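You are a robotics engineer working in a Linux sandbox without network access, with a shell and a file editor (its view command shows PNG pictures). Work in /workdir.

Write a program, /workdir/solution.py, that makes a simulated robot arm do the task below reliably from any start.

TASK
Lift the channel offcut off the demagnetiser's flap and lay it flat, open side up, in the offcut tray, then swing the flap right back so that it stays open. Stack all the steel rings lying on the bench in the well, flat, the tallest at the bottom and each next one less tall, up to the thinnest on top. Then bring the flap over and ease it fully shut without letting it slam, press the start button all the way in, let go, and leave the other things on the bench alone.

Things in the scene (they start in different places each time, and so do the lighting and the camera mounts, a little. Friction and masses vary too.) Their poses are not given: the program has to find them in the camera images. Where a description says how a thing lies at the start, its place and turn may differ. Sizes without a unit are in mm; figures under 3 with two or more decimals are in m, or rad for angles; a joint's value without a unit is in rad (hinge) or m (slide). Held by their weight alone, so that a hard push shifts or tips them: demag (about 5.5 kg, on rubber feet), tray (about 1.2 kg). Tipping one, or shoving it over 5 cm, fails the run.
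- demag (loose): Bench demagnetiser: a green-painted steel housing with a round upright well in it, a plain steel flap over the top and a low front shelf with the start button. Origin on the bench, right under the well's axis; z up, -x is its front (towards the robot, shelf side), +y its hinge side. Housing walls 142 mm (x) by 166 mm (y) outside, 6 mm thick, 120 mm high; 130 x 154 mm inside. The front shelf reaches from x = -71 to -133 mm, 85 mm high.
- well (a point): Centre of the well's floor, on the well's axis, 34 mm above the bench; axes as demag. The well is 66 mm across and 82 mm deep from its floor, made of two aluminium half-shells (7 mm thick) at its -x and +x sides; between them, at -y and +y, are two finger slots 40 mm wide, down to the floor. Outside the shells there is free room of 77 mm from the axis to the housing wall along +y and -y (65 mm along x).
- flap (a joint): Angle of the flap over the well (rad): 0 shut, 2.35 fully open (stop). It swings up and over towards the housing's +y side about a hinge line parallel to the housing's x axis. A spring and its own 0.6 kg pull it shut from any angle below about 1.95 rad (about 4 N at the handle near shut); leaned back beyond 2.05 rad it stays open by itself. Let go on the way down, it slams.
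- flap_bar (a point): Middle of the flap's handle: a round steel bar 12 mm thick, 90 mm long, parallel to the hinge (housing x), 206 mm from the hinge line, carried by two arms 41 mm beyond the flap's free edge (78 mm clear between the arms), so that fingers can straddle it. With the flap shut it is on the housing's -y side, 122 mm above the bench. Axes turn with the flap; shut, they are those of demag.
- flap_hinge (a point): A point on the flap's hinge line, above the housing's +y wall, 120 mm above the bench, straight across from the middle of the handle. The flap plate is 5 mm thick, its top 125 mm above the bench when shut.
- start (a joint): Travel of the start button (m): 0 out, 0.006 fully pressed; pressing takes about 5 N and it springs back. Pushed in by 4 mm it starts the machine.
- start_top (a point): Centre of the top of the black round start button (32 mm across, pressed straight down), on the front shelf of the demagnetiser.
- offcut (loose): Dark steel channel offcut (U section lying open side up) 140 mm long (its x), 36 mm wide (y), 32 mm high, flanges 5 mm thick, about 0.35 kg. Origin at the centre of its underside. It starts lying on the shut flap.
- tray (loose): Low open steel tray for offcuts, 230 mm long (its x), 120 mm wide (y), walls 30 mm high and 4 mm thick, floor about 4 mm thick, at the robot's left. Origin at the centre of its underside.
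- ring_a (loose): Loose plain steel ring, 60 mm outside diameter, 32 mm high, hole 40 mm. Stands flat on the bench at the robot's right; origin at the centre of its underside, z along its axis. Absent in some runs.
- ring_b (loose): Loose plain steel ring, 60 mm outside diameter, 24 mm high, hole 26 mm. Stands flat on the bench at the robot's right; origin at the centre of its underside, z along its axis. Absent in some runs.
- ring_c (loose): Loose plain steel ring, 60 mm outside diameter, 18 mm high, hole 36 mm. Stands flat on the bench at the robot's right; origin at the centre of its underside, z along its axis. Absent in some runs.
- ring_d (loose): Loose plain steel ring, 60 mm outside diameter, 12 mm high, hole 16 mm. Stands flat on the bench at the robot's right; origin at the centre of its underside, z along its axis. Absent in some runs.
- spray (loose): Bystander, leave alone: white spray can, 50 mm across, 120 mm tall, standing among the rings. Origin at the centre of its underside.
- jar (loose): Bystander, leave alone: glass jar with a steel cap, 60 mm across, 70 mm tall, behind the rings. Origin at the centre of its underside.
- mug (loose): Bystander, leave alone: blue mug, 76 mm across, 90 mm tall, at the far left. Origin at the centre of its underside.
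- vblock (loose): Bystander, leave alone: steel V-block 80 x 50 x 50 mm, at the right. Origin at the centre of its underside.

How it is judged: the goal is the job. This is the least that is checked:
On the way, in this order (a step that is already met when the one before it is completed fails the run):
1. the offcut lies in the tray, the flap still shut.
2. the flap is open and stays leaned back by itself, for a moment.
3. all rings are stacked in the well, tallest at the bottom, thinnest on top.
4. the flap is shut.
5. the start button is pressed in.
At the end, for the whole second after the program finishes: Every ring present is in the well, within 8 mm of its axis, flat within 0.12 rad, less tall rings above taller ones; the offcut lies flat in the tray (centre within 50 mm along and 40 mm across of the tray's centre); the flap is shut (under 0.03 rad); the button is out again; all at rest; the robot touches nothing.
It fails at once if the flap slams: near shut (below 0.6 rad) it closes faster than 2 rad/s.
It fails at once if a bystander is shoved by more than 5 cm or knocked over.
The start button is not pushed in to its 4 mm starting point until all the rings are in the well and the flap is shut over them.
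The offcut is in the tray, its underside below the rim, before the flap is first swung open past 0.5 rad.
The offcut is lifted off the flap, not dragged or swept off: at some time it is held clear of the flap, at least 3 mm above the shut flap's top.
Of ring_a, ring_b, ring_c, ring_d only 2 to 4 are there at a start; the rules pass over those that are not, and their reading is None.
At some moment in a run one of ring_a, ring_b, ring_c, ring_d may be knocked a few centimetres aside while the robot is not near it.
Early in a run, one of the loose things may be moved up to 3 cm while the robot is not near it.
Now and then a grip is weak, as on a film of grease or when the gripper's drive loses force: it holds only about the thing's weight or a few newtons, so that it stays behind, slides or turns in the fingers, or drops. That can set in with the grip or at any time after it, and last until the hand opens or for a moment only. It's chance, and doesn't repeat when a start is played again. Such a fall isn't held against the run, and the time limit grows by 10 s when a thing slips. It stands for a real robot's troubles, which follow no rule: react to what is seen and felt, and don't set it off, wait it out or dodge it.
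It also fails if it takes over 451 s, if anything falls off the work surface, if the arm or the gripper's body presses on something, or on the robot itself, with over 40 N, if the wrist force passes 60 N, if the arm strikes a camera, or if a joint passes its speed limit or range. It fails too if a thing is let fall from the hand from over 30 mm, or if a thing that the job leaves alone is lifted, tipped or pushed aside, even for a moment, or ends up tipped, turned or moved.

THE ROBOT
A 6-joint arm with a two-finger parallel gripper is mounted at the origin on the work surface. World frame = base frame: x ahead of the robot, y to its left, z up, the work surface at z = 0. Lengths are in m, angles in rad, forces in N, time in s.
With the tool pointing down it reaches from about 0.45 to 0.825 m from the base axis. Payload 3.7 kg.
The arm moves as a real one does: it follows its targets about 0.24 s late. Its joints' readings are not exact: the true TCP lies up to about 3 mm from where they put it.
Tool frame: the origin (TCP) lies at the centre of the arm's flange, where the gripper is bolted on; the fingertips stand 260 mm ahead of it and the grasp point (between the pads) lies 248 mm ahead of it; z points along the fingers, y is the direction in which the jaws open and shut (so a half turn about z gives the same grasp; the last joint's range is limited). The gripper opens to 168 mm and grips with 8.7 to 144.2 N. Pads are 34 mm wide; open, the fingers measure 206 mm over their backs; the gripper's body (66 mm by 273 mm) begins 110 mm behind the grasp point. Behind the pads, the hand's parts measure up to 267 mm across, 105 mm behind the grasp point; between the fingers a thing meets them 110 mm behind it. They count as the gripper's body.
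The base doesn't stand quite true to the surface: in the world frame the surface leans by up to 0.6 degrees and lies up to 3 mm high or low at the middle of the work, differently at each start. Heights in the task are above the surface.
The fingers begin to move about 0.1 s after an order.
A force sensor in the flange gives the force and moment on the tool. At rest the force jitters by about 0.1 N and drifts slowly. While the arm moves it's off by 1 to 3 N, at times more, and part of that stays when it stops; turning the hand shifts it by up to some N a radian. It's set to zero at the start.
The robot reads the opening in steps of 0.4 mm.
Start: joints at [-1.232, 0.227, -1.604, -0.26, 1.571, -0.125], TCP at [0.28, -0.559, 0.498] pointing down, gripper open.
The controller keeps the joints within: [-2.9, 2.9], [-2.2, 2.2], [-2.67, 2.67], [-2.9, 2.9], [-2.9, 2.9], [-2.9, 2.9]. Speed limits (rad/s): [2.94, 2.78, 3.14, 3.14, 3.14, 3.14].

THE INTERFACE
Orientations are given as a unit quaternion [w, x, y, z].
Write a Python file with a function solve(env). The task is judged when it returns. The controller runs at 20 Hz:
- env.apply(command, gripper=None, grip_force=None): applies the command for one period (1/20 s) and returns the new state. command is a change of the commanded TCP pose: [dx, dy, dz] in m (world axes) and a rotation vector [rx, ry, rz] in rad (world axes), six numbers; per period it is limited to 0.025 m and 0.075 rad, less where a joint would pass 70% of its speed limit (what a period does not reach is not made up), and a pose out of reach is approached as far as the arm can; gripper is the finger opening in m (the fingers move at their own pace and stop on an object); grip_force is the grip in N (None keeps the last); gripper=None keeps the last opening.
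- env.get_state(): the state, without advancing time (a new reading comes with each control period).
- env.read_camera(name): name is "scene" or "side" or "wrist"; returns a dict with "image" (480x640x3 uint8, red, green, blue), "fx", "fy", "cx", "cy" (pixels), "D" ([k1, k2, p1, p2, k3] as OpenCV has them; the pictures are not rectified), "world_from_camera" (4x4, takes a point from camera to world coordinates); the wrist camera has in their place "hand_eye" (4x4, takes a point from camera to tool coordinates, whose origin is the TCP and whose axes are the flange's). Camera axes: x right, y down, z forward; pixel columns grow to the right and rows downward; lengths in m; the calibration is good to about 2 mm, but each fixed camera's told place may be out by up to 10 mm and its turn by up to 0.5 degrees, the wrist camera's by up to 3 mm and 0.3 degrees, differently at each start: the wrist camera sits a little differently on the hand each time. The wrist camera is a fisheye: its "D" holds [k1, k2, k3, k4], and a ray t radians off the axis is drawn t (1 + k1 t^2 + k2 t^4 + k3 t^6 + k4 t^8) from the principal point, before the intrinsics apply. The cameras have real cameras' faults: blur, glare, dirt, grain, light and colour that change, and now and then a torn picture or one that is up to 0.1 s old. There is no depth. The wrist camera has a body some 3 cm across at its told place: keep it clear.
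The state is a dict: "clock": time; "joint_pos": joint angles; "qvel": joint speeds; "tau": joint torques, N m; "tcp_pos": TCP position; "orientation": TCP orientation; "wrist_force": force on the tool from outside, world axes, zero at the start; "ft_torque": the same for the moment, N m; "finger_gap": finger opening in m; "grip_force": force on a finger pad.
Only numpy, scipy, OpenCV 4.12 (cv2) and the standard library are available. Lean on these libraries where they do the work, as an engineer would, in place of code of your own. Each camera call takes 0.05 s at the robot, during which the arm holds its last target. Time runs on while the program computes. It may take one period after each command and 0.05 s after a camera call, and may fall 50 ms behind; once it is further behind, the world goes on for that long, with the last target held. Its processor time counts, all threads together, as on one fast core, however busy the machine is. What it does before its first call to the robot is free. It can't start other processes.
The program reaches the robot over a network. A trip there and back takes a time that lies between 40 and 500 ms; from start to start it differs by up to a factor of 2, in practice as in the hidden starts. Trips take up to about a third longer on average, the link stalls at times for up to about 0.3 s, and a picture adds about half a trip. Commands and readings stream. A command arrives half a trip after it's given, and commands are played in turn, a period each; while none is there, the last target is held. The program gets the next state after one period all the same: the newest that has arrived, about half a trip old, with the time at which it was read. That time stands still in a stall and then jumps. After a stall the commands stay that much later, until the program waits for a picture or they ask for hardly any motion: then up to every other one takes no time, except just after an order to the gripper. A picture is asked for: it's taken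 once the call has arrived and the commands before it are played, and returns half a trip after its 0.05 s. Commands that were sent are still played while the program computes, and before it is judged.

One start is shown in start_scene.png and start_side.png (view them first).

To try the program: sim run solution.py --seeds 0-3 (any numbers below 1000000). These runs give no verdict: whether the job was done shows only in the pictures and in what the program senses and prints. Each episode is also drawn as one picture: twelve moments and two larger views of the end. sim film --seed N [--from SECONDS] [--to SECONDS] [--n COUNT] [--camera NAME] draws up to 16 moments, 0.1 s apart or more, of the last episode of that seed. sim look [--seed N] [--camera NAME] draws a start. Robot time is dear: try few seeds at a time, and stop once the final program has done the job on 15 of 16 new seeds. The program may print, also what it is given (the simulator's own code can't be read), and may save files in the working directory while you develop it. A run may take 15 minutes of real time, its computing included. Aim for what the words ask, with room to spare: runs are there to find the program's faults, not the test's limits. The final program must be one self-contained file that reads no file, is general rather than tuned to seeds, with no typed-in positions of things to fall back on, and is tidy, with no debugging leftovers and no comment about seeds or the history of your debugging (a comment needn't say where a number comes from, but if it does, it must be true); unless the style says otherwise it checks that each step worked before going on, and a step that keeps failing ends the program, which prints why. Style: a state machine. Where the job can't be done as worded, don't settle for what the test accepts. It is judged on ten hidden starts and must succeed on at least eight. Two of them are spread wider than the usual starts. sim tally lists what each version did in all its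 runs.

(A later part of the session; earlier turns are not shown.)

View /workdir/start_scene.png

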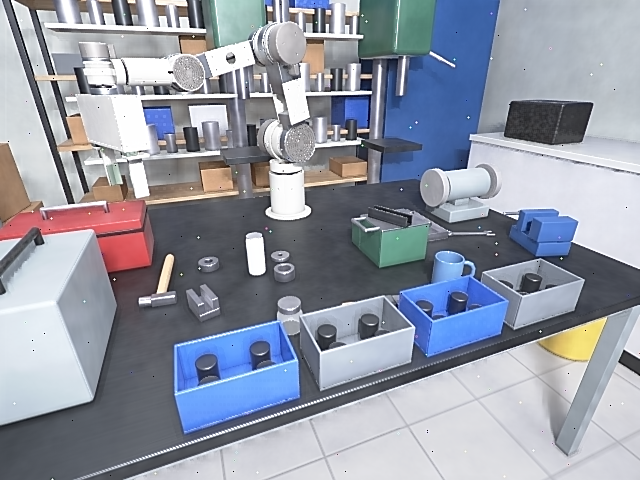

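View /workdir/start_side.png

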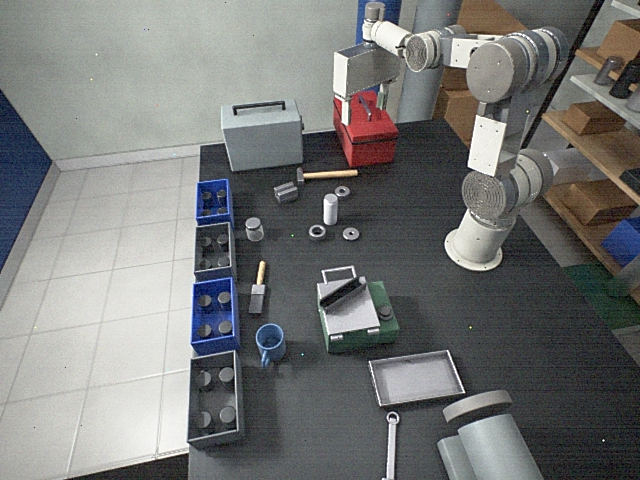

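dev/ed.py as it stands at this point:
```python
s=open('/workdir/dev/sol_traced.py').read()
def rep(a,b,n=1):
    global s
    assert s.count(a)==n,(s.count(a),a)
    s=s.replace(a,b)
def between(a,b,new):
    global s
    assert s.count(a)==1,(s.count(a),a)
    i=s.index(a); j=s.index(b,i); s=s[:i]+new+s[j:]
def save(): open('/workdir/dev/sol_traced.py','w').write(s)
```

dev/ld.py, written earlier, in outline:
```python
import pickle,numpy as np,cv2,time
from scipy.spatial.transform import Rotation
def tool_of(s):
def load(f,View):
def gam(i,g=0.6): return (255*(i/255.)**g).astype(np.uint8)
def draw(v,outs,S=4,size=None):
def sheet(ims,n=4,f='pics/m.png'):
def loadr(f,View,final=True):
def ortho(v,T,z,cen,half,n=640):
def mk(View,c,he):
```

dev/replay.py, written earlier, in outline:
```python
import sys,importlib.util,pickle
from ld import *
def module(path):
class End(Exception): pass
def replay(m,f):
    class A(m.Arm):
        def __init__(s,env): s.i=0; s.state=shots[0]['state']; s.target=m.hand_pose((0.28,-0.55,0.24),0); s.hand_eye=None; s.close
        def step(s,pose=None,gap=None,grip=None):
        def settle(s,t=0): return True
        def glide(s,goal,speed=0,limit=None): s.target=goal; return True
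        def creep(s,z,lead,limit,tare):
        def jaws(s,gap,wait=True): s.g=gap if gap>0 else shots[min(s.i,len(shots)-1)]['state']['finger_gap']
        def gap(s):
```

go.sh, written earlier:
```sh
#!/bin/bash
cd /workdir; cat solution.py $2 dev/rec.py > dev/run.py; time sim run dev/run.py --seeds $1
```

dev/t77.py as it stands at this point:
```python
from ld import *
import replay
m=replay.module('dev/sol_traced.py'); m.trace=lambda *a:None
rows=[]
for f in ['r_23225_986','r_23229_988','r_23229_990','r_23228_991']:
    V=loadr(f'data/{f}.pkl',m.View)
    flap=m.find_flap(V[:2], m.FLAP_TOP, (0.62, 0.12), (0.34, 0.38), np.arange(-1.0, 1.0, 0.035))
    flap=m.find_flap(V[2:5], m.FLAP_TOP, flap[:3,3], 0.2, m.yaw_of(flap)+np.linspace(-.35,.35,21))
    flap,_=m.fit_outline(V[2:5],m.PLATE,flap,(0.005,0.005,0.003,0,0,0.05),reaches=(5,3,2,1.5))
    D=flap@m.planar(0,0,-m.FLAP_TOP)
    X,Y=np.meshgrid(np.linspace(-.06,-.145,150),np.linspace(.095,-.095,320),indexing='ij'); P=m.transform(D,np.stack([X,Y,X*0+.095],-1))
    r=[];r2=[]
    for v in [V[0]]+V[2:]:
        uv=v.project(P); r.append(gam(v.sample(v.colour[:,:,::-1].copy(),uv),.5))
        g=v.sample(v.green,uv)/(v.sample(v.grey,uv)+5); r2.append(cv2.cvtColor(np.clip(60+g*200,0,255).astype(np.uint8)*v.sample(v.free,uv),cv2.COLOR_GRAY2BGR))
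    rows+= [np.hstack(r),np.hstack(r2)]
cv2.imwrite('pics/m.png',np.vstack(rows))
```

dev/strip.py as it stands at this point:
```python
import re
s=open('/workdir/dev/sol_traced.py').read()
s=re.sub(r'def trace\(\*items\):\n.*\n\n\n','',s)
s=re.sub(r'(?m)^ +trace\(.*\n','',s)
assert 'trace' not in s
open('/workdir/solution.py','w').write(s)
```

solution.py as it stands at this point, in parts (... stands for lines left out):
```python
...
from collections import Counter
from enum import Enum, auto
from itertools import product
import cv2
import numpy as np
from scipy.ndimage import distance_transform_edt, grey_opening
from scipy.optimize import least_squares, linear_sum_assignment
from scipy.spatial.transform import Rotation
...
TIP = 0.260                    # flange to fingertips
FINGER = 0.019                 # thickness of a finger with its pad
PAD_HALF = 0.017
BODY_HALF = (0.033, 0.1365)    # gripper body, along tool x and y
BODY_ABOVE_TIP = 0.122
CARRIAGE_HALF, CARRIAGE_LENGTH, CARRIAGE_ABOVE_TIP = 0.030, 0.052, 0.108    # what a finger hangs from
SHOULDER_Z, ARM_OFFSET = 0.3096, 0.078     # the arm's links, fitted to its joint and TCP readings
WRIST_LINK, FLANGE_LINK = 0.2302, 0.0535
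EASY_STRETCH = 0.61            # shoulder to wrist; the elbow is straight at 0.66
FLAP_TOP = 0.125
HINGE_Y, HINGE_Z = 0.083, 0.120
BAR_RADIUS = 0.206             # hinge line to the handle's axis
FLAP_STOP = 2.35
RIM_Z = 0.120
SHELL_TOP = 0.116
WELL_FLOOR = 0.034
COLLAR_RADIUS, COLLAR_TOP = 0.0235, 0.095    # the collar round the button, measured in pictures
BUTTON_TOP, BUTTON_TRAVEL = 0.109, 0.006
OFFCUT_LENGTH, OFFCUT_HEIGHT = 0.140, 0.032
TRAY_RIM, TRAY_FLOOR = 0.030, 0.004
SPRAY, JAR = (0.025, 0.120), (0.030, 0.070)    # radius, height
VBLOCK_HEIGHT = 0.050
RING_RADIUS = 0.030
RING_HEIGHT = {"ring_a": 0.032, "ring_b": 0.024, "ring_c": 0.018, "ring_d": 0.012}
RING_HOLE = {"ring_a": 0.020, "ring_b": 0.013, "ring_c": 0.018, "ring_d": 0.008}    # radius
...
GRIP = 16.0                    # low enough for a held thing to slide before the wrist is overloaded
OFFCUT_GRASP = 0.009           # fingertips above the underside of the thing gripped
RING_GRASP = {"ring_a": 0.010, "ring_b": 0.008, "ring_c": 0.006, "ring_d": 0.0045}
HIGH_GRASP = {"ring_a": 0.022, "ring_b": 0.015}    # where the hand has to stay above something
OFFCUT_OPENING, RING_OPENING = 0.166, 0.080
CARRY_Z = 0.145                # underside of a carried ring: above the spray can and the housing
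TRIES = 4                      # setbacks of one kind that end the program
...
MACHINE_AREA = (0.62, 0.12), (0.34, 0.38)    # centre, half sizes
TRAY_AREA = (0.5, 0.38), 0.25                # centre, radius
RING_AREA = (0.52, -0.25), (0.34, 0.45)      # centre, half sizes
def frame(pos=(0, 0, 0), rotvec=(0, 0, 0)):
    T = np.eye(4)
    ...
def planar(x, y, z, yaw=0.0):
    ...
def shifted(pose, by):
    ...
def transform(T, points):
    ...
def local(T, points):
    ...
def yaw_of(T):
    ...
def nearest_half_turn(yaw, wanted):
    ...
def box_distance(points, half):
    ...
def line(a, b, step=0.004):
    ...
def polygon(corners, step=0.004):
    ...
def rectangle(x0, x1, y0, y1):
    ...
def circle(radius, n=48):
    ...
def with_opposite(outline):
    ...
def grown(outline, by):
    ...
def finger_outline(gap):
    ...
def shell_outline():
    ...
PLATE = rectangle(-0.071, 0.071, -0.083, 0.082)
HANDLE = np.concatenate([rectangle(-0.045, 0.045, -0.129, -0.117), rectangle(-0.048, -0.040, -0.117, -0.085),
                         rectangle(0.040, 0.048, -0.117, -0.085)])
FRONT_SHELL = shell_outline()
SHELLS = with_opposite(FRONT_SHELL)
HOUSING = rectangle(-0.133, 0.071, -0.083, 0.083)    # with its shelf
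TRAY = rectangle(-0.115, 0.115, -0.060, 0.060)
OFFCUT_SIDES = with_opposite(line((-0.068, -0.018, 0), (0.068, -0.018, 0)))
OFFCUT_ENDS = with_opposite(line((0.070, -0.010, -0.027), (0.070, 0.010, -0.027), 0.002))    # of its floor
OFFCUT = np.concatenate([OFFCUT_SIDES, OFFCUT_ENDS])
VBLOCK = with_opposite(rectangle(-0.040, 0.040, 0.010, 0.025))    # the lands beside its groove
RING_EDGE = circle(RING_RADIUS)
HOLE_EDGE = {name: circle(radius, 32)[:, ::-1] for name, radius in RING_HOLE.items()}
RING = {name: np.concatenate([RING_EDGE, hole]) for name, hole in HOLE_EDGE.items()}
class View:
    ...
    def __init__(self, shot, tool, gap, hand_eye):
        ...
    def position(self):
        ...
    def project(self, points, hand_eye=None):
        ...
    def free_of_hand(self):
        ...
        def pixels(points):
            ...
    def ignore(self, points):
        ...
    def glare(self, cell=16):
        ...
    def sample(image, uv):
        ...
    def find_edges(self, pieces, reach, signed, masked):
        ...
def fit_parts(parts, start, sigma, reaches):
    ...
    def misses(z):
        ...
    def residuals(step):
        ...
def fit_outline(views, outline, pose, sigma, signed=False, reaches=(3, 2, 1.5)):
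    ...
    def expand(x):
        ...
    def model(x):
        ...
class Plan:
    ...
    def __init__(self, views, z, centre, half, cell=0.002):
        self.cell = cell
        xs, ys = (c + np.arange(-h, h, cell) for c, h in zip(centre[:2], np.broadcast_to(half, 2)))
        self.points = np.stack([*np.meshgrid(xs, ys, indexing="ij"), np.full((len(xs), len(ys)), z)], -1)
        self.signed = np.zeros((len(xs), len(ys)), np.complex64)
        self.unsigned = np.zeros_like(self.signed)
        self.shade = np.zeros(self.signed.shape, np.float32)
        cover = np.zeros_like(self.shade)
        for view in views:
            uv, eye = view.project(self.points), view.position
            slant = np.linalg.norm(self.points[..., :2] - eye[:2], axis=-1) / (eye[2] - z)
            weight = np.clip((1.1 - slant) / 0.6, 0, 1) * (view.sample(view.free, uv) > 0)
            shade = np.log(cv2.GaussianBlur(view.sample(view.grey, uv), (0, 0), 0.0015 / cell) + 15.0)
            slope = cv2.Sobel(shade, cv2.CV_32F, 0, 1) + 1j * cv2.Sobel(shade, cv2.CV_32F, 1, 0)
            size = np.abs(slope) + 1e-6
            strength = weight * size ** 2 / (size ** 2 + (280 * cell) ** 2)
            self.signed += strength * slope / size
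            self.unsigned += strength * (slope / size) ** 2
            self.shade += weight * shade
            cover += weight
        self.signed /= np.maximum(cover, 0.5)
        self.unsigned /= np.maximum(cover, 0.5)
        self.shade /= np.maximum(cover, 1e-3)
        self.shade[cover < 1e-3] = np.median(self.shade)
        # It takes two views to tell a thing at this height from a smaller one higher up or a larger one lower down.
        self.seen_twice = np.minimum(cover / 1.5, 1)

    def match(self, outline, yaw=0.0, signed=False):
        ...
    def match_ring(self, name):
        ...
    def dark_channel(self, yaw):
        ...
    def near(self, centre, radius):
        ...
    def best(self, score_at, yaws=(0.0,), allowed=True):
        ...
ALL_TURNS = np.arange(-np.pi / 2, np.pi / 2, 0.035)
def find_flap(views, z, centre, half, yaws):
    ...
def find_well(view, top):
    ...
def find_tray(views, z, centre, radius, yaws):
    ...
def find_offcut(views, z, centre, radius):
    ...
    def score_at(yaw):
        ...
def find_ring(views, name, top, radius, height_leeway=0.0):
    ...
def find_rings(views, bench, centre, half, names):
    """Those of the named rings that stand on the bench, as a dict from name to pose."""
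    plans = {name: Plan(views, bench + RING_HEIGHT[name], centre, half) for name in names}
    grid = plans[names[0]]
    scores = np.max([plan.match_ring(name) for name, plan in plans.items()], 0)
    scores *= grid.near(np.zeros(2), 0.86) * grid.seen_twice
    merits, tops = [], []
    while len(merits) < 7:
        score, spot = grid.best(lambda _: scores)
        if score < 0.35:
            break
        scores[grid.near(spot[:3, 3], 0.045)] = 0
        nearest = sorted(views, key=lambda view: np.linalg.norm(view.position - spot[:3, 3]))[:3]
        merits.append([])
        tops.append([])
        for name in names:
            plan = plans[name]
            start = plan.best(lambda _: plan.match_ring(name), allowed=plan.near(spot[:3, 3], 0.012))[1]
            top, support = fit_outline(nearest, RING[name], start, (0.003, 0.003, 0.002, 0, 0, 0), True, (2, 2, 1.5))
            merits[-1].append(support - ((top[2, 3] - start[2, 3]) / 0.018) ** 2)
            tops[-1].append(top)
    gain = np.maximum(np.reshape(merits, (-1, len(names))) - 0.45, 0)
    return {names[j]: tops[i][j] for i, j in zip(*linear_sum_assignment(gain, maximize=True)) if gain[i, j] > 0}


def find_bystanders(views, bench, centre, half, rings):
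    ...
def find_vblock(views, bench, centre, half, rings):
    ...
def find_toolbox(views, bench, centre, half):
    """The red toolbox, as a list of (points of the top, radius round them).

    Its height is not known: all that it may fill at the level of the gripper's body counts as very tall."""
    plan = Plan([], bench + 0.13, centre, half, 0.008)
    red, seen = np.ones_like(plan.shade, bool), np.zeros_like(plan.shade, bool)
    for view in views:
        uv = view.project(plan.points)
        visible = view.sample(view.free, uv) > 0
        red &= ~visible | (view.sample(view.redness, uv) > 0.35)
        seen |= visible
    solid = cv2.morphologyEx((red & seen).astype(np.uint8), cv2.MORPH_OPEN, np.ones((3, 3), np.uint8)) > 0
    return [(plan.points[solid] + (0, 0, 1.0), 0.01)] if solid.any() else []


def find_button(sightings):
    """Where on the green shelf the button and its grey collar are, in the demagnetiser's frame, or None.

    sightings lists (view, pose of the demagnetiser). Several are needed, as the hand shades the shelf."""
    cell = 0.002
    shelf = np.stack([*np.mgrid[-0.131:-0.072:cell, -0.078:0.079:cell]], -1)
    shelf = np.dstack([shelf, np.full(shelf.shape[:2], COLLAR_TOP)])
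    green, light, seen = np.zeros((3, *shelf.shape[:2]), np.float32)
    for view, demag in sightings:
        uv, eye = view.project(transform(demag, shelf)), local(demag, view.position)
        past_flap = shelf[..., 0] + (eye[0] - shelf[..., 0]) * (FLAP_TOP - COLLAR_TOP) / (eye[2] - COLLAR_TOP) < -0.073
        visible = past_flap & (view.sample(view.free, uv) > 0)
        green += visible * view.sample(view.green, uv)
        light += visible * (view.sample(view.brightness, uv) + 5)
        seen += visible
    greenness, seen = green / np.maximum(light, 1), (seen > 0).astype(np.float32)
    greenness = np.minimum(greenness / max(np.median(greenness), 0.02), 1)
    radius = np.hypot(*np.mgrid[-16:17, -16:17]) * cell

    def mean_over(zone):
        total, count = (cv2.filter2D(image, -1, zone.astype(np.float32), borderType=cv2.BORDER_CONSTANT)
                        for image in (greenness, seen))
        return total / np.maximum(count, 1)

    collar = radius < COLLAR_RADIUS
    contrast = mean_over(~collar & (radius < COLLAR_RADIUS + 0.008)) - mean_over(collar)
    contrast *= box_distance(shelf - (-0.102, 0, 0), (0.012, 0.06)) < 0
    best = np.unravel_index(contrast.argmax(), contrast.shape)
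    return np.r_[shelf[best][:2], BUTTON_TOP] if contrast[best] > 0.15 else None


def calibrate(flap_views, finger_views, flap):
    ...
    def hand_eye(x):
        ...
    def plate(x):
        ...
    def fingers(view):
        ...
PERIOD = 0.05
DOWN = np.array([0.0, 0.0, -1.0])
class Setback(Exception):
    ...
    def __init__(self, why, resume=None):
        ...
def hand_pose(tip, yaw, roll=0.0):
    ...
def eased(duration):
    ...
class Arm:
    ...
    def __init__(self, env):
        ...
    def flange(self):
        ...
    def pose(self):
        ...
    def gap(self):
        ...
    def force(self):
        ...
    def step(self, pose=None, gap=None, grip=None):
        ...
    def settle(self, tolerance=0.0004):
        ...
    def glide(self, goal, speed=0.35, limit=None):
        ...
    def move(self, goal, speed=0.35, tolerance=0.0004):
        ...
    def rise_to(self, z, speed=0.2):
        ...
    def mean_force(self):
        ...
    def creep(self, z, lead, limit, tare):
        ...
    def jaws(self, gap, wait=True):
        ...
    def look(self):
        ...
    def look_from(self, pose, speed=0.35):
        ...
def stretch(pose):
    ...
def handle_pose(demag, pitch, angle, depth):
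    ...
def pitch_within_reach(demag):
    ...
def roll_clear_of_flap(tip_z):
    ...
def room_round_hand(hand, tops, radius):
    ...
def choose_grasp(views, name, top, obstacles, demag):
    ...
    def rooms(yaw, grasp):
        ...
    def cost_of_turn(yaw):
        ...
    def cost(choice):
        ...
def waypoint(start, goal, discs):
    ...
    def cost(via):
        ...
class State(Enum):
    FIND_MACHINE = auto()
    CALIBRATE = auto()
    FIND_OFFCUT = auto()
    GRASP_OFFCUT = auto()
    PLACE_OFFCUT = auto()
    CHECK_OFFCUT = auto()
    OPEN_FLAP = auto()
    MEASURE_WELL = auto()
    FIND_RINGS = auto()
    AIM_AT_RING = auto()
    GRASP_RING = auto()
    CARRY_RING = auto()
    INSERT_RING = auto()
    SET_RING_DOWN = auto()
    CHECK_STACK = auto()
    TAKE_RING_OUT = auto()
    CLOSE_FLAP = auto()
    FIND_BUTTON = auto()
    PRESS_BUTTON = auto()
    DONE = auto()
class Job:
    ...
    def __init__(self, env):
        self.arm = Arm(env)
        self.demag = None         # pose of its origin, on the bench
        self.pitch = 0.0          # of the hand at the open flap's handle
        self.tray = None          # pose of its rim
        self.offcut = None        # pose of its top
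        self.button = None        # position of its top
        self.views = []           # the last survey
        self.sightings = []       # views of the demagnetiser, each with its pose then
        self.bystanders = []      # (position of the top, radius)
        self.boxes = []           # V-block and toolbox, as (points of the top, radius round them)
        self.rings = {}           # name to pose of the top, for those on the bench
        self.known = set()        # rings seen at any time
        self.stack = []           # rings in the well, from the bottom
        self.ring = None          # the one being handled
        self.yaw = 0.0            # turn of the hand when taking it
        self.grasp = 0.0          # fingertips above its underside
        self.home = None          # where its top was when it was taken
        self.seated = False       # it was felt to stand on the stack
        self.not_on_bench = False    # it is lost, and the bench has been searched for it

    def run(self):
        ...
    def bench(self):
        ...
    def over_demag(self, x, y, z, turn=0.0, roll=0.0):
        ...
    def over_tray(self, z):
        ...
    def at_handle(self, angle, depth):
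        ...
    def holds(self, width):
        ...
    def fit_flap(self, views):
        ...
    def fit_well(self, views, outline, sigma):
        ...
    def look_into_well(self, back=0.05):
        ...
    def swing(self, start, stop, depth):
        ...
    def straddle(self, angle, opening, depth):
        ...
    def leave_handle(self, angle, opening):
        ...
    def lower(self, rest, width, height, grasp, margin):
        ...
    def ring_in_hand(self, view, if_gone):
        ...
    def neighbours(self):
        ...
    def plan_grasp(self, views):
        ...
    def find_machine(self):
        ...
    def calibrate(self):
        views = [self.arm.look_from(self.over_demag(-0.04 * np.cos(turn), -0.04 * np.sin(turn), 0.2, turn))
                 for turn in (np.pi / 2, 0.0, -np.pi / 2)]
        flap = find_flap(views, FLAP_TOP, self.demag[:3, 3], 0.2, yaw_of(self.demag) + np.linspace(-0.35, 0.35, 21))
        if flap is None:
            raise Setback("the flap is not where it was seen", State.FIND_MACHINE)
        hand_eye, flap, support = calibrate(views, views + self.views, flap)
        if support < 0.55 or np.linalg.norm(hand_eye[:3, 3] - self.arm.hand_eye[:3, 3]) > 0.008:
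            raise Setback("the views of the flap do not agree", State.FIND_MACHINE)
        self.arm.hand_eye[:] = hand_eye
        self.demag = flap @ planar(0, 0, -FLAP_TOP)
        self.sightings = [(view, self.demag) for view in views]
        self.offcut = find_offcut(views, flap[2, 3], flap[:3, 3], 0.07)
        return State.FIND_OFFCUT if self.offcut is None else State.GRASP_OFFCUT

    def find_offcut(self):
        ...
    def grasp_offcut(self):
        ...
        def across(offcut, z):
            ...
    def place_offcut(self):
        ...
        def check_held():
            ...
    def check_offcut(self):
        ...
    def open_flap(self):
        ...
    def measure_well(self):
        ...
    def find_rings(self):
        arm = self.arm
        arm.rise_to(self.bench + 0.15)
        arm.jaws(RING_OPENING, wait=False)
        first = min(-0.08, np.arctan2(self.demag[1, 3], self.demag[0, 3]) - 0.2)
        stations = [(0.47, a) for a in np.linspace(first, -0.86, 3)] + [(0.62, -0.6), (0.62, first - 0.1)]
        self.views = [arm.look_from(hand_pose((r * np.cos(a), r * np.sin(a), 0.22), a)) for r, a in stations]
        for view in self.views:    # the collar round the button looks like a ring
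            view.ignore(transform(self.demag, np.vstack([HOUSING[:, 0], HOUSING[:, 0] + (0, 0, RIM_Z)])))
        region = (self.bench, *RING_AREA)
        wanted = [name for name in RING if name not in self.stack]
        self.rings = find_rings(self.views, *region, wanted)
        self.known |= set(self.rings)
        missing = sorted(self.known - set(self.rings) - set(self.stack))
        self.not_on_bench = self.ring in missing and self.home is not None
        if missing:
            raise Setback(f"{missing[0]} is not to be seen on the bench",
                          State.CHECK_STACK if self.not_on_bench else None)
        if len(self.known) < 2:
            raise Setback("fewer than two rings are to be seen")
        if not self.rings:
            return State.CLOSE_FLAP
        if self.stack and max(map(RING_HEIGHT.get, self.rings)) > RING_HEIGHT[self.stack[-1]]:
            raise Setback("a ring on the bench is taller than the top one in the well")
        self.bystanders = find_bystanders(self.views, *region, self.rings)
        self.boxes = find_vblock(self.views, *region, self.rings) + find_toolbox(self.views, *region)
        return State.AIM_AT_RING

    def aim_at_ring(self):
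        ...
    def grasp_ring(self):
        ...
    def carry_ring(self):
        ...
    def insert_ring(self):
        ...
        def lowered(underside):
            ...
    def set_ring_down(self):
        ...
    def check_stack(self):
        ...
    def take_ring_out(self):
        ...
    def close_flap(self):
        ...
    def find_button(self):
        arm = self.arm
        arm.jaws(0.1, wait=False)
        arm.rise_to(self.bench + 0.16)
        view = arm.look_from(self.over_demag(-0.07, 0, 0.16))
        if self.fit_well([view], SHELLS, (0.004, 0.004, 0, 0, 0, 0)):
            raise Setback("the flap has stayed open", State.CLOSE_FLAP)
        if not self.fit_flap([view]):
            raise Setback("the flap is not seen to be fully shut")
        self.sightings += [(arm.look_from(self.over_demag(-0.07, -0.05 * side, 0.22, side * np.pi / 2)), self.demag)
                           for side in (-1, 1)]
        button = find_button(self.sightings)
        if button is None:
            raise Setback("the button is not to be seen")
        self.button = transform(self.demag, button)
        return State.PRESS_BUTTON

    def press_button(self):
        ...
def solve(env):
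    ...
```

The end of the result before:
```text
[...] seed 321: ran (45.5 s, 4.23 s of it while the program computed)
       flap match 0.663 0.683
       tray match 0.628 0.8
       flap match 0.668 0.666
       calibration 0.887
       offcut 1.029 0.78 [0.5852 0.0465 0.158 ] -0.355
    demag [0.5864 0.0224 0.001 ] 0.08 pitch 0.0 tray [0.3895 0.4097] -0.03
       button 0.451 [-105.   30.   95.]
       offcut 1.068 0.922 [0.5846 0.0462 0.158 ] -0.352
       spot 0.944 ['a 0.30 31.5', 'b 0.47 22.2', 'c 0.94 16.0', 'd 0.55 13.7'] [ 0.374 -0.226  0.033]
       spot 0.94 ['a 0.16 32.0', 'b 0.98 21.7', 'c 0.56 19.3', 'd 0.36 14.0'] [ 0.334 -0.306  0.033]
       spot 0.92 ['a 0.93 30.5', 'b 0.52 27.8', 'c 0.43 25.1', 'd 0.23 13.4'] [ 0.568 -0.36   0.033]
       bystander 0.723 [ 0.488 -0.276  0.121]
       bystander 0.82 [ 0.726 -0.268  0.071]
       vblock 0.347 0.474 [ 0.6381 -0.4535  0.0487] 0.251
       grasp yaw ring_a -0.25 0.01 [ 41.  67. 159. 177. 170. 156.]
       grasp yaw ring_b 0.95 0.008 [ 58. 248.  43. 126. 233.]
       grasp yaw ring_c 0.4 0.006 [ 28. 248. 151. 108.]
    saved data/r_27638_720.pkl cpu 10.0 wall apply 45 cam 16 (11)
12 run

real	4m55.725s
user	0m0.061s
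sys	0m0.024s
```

```bash
cd /workdir && sed -e "s/for f in \[.*\]:/for f in ['r_27561_459']:/" -e "s/\[V\[0\]\]+V\[2:\]/V[2:5]/" -e "s/v.sample(v.grey,uv)/v.sample(v.brightness,uv)/" dev/t77.py > dev/t85.py && python3 dev/t85.py
```

View /workdir/pics/m.png

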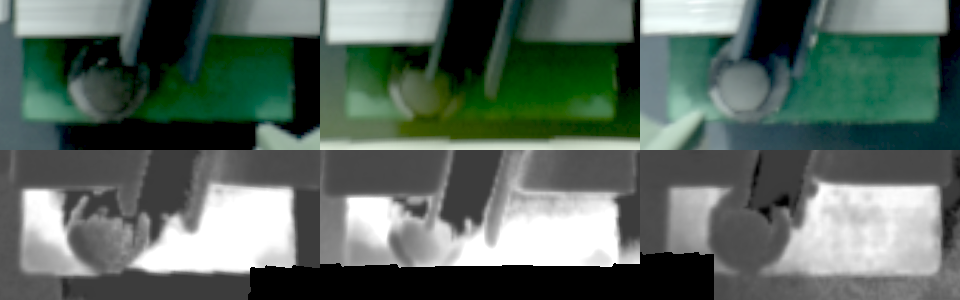

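```bash
cd /workdir && cat > dev/e70.py <<'E'
from ed import *
rep("def find_button(sightings):","def find_button(views, demag):")
rep("    sightings lists (view, pose of the demagnetiser). Several are needed, as the hand shades the shelf.","    It takes views from both sides, as the hand shades the shelf.")
rep("for view, demag in sightings:","for view in views:")
rep("        self.sightings = []       # views of the demagnetiser, each with its pose then\n","")
rep("        self.sightings = [(view, self.demag) for view in views]\n","")
between("        self.sightings += [","        if button is None:",'''        views = [arm.look_from(self.over_demag(-0.07, -0.05 * side, 0.22, side * np.pi / 2)) for side in (-1, 1)]
        button = find_button(views, self.demag)
''')
rep("[(0.47, a) for a","[(0.43, a) for a")
save()
E
python3 dev/e70.py && python3 dev/strip.py && grep -n sightings solution.py; awk 'length>120{print FILENAME": "FNR": "length}' solution.py
cat > dev/short4.py <<'E'


def _offcut(self):
    arm = self.arm
    print("demag", self.demag[:3, 3], round(yaw_of(self.demag), 2))
    find_button([arm.look_from(self.over_demag(-0.07, -0.05 * side, 0.22, side * np.pi / 2)) for side in (-1, 1)], self.demag)
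    arm.rise_to(0.25)
    return State.FIND_RINGS
def _aim(self):
    for name in sorted(self.rings):
        self.ring = name; self.plan_grasp(self.views); self.rings.pop(name)
    return State.DONE
Job.grasp_offcut, Job.aim_at_ring = _offcut, _aim
TRIES = 1
E
dev/go.sh 213,302,314,317 dev/short4.py 2>&1 | grep -v "^ *[0-9.]* [A-Z_]*$" | grep -v "printed\|Done\|drawn\|match\|calib\|offcut" | cut -c1-125
```

```text
seed 213: ran (49.9 s, 2.84 s of it while the program computed)
  peaks (forces smoothed over 0.04 s; joint_speed as a share of its limit): {'wrist_N': 1.98, 'joint_speed': 0.47}
    demag [0.5674 0.0859 0.0015] 0.07
       button 0.692 [-105.   30.   95.]
       spot 0.882 ['a 0.30 28.2', 'b 0.48 20.2', 'c 0.89 16.9', 'd 0.56 15.0'] [ 0.546  -0.164   0.0335]
       spot 0.869 ['a 0.40 27.6', 'b 0.86 24.9', 'c 0.41 21.5', 'd 0.39 13.9'] [ 0.646  -0.09    0.0335]
       spot 0.793 ['a 0.26 31.6', 'b 0.27 22.3', 'c 0.34 13.7', 'd 0.75 11.1'] [ 0.642  -0.254   0.0335]
       bystander 0.815 [ 0.456  -0.22    0.1215]
       bystander 0.561 [ 0.73   -0.218   0.0715]
       vblock 0.232 0.137 [ 0.451  -0.231   0.0532] 1.219
       grasp yaw ring_b -0.65 0.008 [ 66.  82.  34.  77. 379.  28.]
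       grasp yaw ring_c 0.05 0.006 [ 33. 120.  55. 274.  27.]
       grasp yaw ring_d 0.5 0.004 [ 90.  40. 363. 122.]
    saved data/r_27835_292.pkl cpu 10.1 wall apply 87 cam 26 (12)
seed 302: ran (53.51 s, 2.87 s of it while the program computed)
  peaks (forces smoothed over 0.04 s; joint_speed as a share of its limit): {'wrist_N': 2.81, 'joint_speed': 0.44}
    demag [ 0.5177  0.203  -0.0017] -0.05
       button 0.566 [-105.   32.   95.]
       spot 0.951 ['a 0.27 26.4', 'b 0.38 19.9', 'c 0.86 16.5', 'd 0.50 15.2'] [ 0.384  -0.248   0.0303]
       spot 0.775 ['a 0.79 33.5', 'b 0.35 27.7', 'c 0.31 23.6', 'd 0.18 13.4'] [ 0.724  -0.13    0.0303]
       spot 0.415 ['a 0.20 30.1', 'b 0.31 23.0', 'c 0.25 17.9', 'd 0.30 13.0'] [ 0.818  -0.004   0.0303]
       bystander 0.622 [ 0.47   -0.284   0.1183]
       bystander 0.561 [ 0.696  -0.298   0.0683]
       vblock 0.291 0.281 [ 0.7702 -0.0138  0.0382] -1.424
       grasp yaw ring_a 0.25 0.01 [225.  46. 293. 458. 143.]
       grasp yaw ring_c -0.65 0.006 [ 32. 216. 114. 243.]
    saved data/r_27844_293.pkl cpu 9.6 wall apply 90 cam 32 (12)
seed 314: ran (48.43 s, 2.43 s of it while the program computed)
  peaks (forces smoothed over 0.04 s; joint_speed as a share of its limit): {'wrist_N': 1.98, 'joint_speed': 0.48}
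    demag [ 0.6009  0.1024 -0.0013] 0.02
       button 0.51 [-105.   32.   95.]
       spot 0.917 ['a 0.07 31.5', 'b 0.36 19.1', 'c 0.51 14.9', 'd 0.90 13.1'] [ 0.674  -0.064   0.0307]
       spot 0.899 ['a 0.38 26.8', 'b 0.86 23.0', 'c 0.48 20.9', 'd 0.39 14.3'] [ 0.484  -0.348   0.0307]
       spot 0.886 ['a 0.79 32.6', 'b 0.36 27.8', 'c 0.32 25.8', 'd 0.26 12.1'] [ 0.646  -0.226   0.0307]
       spot 0.568 ['a 0.28 31.1', 'b 0.30 23.3', 'c 0.52 17.3', 'd 0.30 12.4'] [ 0.462  -0.112   0.0307]
       bystander 0.843 [ 0.478  -0.19    0.1187]
       bystander 0.771 [ 0.744  -0.138   0.0687]
       vblock 0.304 0.368 [ 0.5831 -0.4357  0.0483] -0.041
       grasp yaw ring_a -0.05 0.01 [112.  46.  73. 102. 129. 345. 107.]
       grasp yaw ring_b -0.65 0.008 [ 44. 164. 173. 111. 127. 239.]
       grasp yaw ring_c 1.55 0.006 [ 21. 117.  99. 410.  94.]
       grasp yaw ring_d -1.15 0.004 [ 67.  40. 471.  45.]
    saved data/r_27836_294.pkl cpu 11.2 wall apply 88 cam 25 (12)
seed 317: ran (49.07 s, 2.91 s of it while the program computed)
  peaks (forces smoothed over 0.04 s; joint_speed as a share of its limit): {'wrist_N': 2.16, 'joint_speed': 0.48}
    demag [ 0.6573  0.0316 -0.0045] 0.11
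       button 0.391 [-105.   32.   95.]
       spot 0.944 ['a 0.47 28.4', 'b 0.58 22.3', 'c 0.97 18.9', 'd 0.47 14.8'] [ 0.438  -0.146   0.0275]
       spot 0.895 ['a 0.46 29.3', 'b 0.79 25.5', 'c 0.36 20.3', 'd 0.34 15.0'] [ 0.54   -0.346   0.0275]
       spot 0.863 ['a 0.17 32.8', 'b 0.35 20.0', 'c 0.14 18.2', 'd 0.87 14.2'] [ 0.646  -0.21    0.0275]
       spot 0.403 ['a 0.19 31.4', 'b 0.21 24.0', 'c 0.18 19.6', 'd 0.25 12.6'] [ 0.804  -0.018   0.0275]
       bystander 0.727 [ 0.514  -0.246   0.1155]
       bystander 0.848 [ 0.762  -0.192   0.0655]
       vblock 0.486 0.52 [ 0.6364 -0.4336  0.0465] -0.164
       grasp yaw ring_b 1.55 0.008 [ 41. 121. 136.  98. 141. 247.]
       grasp yaw ring_c -0.15 0.006 [ 33. 265. 152. 225.  39.]
       grasp yaw ring_d 0.9 0.004 [ 51.  40. 388.  36.]
    saved data/r_27834_296.pkl cpu 10.7 wall apply 85 cam 26 (12)
4 run

real	2m24.317s
user	0m0.045s
sys	0m0.025s
```

```bash
cd /workdir && cat > dev/e71.py <<'E'
from ed import *
rep('''    """Those of the named rings that stand on the bench, as a dict from name to pose."""''','''    """Those of the named rings that stand on the bench, as a dict from name to pose.

    Also returns whether anything looked only partly like a ring, as one does that is knocked between two views."""''')
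rep("    merits, tops = [], []\n","    merits, tops, doubt = [], [], False\n")
rep('''    gain = np.maximum(np.reshape(merits''','''        doubt |= score > 0.4 and max(merits[-1]) < 0.65
    gain = np.maximum(np.reshape(merits''')
rep('''    return {names[j]: tops[i][j] for i, j in zip(*linear_sum_assignment(gain, maximize=True)) if gain[i, j] > 0}
''','''    pairs = zip(*linear_sum_assignment(gain, maximize=True))
    return {names[j]: tops[i][j] for i, j in pairs if gain[i, j] > 0}, doubt
''')
rep('''        self.rings = find_rings(self.views, *region, wanted)
''','''        self.rings, doubt = find_rings(self.views, *region, wanted)
        self.look_again = doubt and not self.look_again
        if self.look_again:
            return State.FIND_RINGS
''')
rep('''        self.stack = []           #''','''        self.look_again = False   # the last survey left a doubt, and is repeated once
        self.stack = []           #''')
save()
E
python3 dev/e71.py && python3 dev/strip.py; awk 'length>120{print FILENAME": "FNR": "length}' solution.py; cat > dev/t86.py <<'E'
from ld import *
import replay,glob
m=replay.module('dev/sol_traced.py'); m.trace=lambda *a:None
V=loadr('data/r_27836_294.pkl',m.View)
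for v in V[7:12]:
    p,s=m.find_ring([v],'ring_c',np.array([0.43,-0.125,0.018]),0.06); print(round(v.t,1),None if p is None else p[:3,3],round(s,2))
for f in sorted(glob.glob('data/r_27*.pkl')):
    V=loadr(f,m.View); S=V[-5:]
    flap=m.find_flap(V[:2], m.FLAP_TOP, (0.62, 0.12), (0.34, 0.38), np.arange(-1.0, 1.0, 0.035))
    flap=m.find_flap(V[2:5], m.FLAP_TOP, flap[:3,3], 0.2, m.yaw_of(flap)+np.linspace(-.35,.35,21))
    flap,_=m.fit_outline(V[2:5],m.PLATE,flap,(0.005,0.005,0.003,0,0,0.05),reaches=(5,3,2,1.5)); D=flap@m.planar(0,0,-m.FLAP_TOP)
    for v in S: v.ignore(m.transform(D,np.vstack([m.HOUSING[:,0],m.HOUSING[:,0]+(0,0,.12)])))
    R,d=m.find_rings(S,D[2,3],*m.RING_AREA,list(m.RING)); print(f,sorted(R),d)
E
python3 dev/t86.py; sed -n '/^def find_rings/,/^def find_bystanders/p;/    def find_rings/,/    def grasp_ring/p' solution.py
```

```text
34.2 [ 0.4088 -0.1358  0.018 ] 0.89
37.0 [ 0.4605 -0.1112  0.018 ] 0.97
39.6 [ 0.4612 -0.1133  0.018 ] 0.94
42.5 None 0.0
45.6 None 0.08
data/r_27310_146.pkl ['ring_b', 'ring_c', 'ring_d'] False
data/r_27477_189.pkl ['ring_c', 'ring_d'] False
data/r_27478_190.pkl ['ring_a', 'ring_b', 'ring_c'] False
data/r_27479_191.pkl ['ring_a', 'ring_b', 'ring_c', 'ring_d'] False
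data/r_27481_193.pkl ['ring_a', 'ring_c', 'ring_d'] False
data/r_27554_456.pkl ['ring_b', 'ring_c'] False
data/r_27559_450.pkl ['ring_a', 'ring_b', 'ring_c', 'ring_d'] False
data/r_27559_453.pkl ['ring_b', 'ring_d'] False
data/r_27561_459.pkl ['ring_b', 'ring_c', 'ring_d'] False
data/r_27624_711.pkl ['ring_c', 'ring_d'] True
data/r_27638_717.pkl ['ring_c', 'ring_d'] False
data/r_27638_720.pkl ['ring_a', 'ring_b', 'ring_c'] False
data/r_27645_714.pkl ['ring_a', 'ring_b', 'ring_c', 'ring_d'] False
data/r_27834_296.pkl ['ring_b', 'ring_c', 'ring_d'] True
data/r_27835_292.pkl ['ring_b', 'ring_c', 'ring_d'] False
data/r_27836_294.pkl ['ring_a', 'ring_b', 'ring_c', 'ring_d'] True
data/r_27844_293.pkl ['ring_a', 'ring_c'] True
def find_rings(views, bench, centre, half, names):
    """Those of the named rings that stand on the bench, as a dict from name to pose.

    Also returns whether anything looked only partly like a ring, as one does that is knocked between two views."""
    plans = {name: Plan(views, bench + RING_HEIGHT[name], centre, half) for name in names}
    grid = plans[names[0]]
    scores = np.max([plan.match_ring(name) for name, plan in plans.items()], 0)
    scores *= grid.near(np.zeros(2), 0.86) * grid.seen_twice
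    merits, tops, doubt = [], [], False
    while len(merits) < 7:
        score, spot = grid.best(lambda _: scores)
        if score < 0.35:
            break
        scores[grid.near(spot[:3, 3], 0.045)] = 0
        nearest = sorted(views, key=lambda view: np.linalg.norm(view.position - spot[:3, 3]))[:3]
        merits.append([])
        tops.append([])
        for name in names:
            plan = plans[name]
            start = plan.best(lambda _: plan.match_ring(name), allowed=plan.near(spot[:3, 3], 0.012))[1]
            top, support = fit_outline(nearest, RING[name], start, (0.003, 0.003, 0.002, 0, 0, 0), True, (2, 2, 1.5))
            merits[-1].append(support - ((top[2, 3] - start[2, 3]) / 0.018) ** 2)
            tops[-1].append(top)
        doubt |= score > 0.4 and max(merits[-1]) < 0.65
    gain = np.maximum(np.reshape(merits, (-1, len(names))) - 0.45, 0)
    pairs = zip(*linear_sum_assignment(gain, maximize=True))
    return {names[j]: tops[i][j] for i, j in pairs if gain[i, j] > 0}, doubt


def find_bystanders(views, bench, centre, half, rings):
    def find_rings(self):
        arm = self.arm
        arm.rise_to(self.bench + 0.15)
        arm.jaws(RING_OPENING, wait=False)
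        first = min(-0.08, np.arctan2(self.demag[1, 3], self.demag[0, 3]) - 0.2)
        stations = [(0.43, a) for a in np.linspace(first, -0.86, 3)] + [(0.62, -0.6), (0.62, first - 0.1)]
        self.views = [arm.look_from(hand_pose((r * np.cos(a), r * np.sin(a), 0.22), a)) for r, a in stations]
        for view in self.views:    # the collar round the button looks like a ring
            view.ignore(transform(self.demag, np.vstack([HOUSING[:, 0], HOUSING[:, 0] + (0, 0, RIM_Z)])))
        region = (self.bench, *RING_AREA)
        wanted = [name for name in RING if name not in self.stack]
        self.rings, doubt = find_rings(self.views, *region, wanted)
        self.look_again = doubt and not self.look_again
        if self.look_again:
            return State.FIND_RINGS
        self.known |= set(self.rings)
        missing = sorted(self.known - set(self.rings) - set(self.stack))
        self.not_on_bench = self.ring in missing and self.home is not None
        if missing:
            raise Setback(f"{missing[0]} is not to be seen on the bench",
                          State.CHECK_STACK if self.not_on_bench else None)
        if len(self.known) < 2:
            raise Setback("fewer than two rings are to be seen")
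        if not self.rings:
            return State.CLOSE_FLAP
        if self.stack and max(map(RING_HEIGHT.get, self.rings)) > RING_HEIGHT[self.stack[-1]]:
            raise Setback("a ring on the bench is taller than the top one in the well")
        self.bystanders = find_bystanders(self.views, *region, self.rings)
        self.boxes = find_vblock(self.views, *region, self.rings) + find_toolbox(self.views, *region)
        return State.AIM_AT_RING

    def aim_at_ring(self):
        """Looks again, from above it, at the tallest ring left and those near it: one may have been knocked."""
        arm = self.arm
        self.ring = max(self.rings, key=RING_HEIGHT.get)
        top = self.rings[self.ring][:3, 3]
        arm.rise_to(self.bench + 0.15)
        arm.jaws(RING_OPENING)
        view = arm.look_from(self.plan_grasp(self.views))
        knocked = False
        for name, before in self.rings.items():
            if np.linalg.norm(before[:3, 3] - top) > 0.16:
                continue
            now, score = find_ring([view], name, before[:3, 3], 0.07 if name != self.ring else 0.035)
            if now is not None and score > 0.7:
                knocked |= np.linalg.norm(now[:3, 3] - before[:3, 3]) > 0.005
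                self.rings[name] = now
            elif name == self.ring and (now is None or np.linalg.norm(now[:3, 3] - top) > 0.005):
                raise Setback("the ring is not where it was seen", State.FIND_RINGS)
        if knocked:
            arm.move(self.plan_grasp([*self.views, view]), tolerance=0.002)
        return State.GRASP_RING

    def grasp_ring(self):
```

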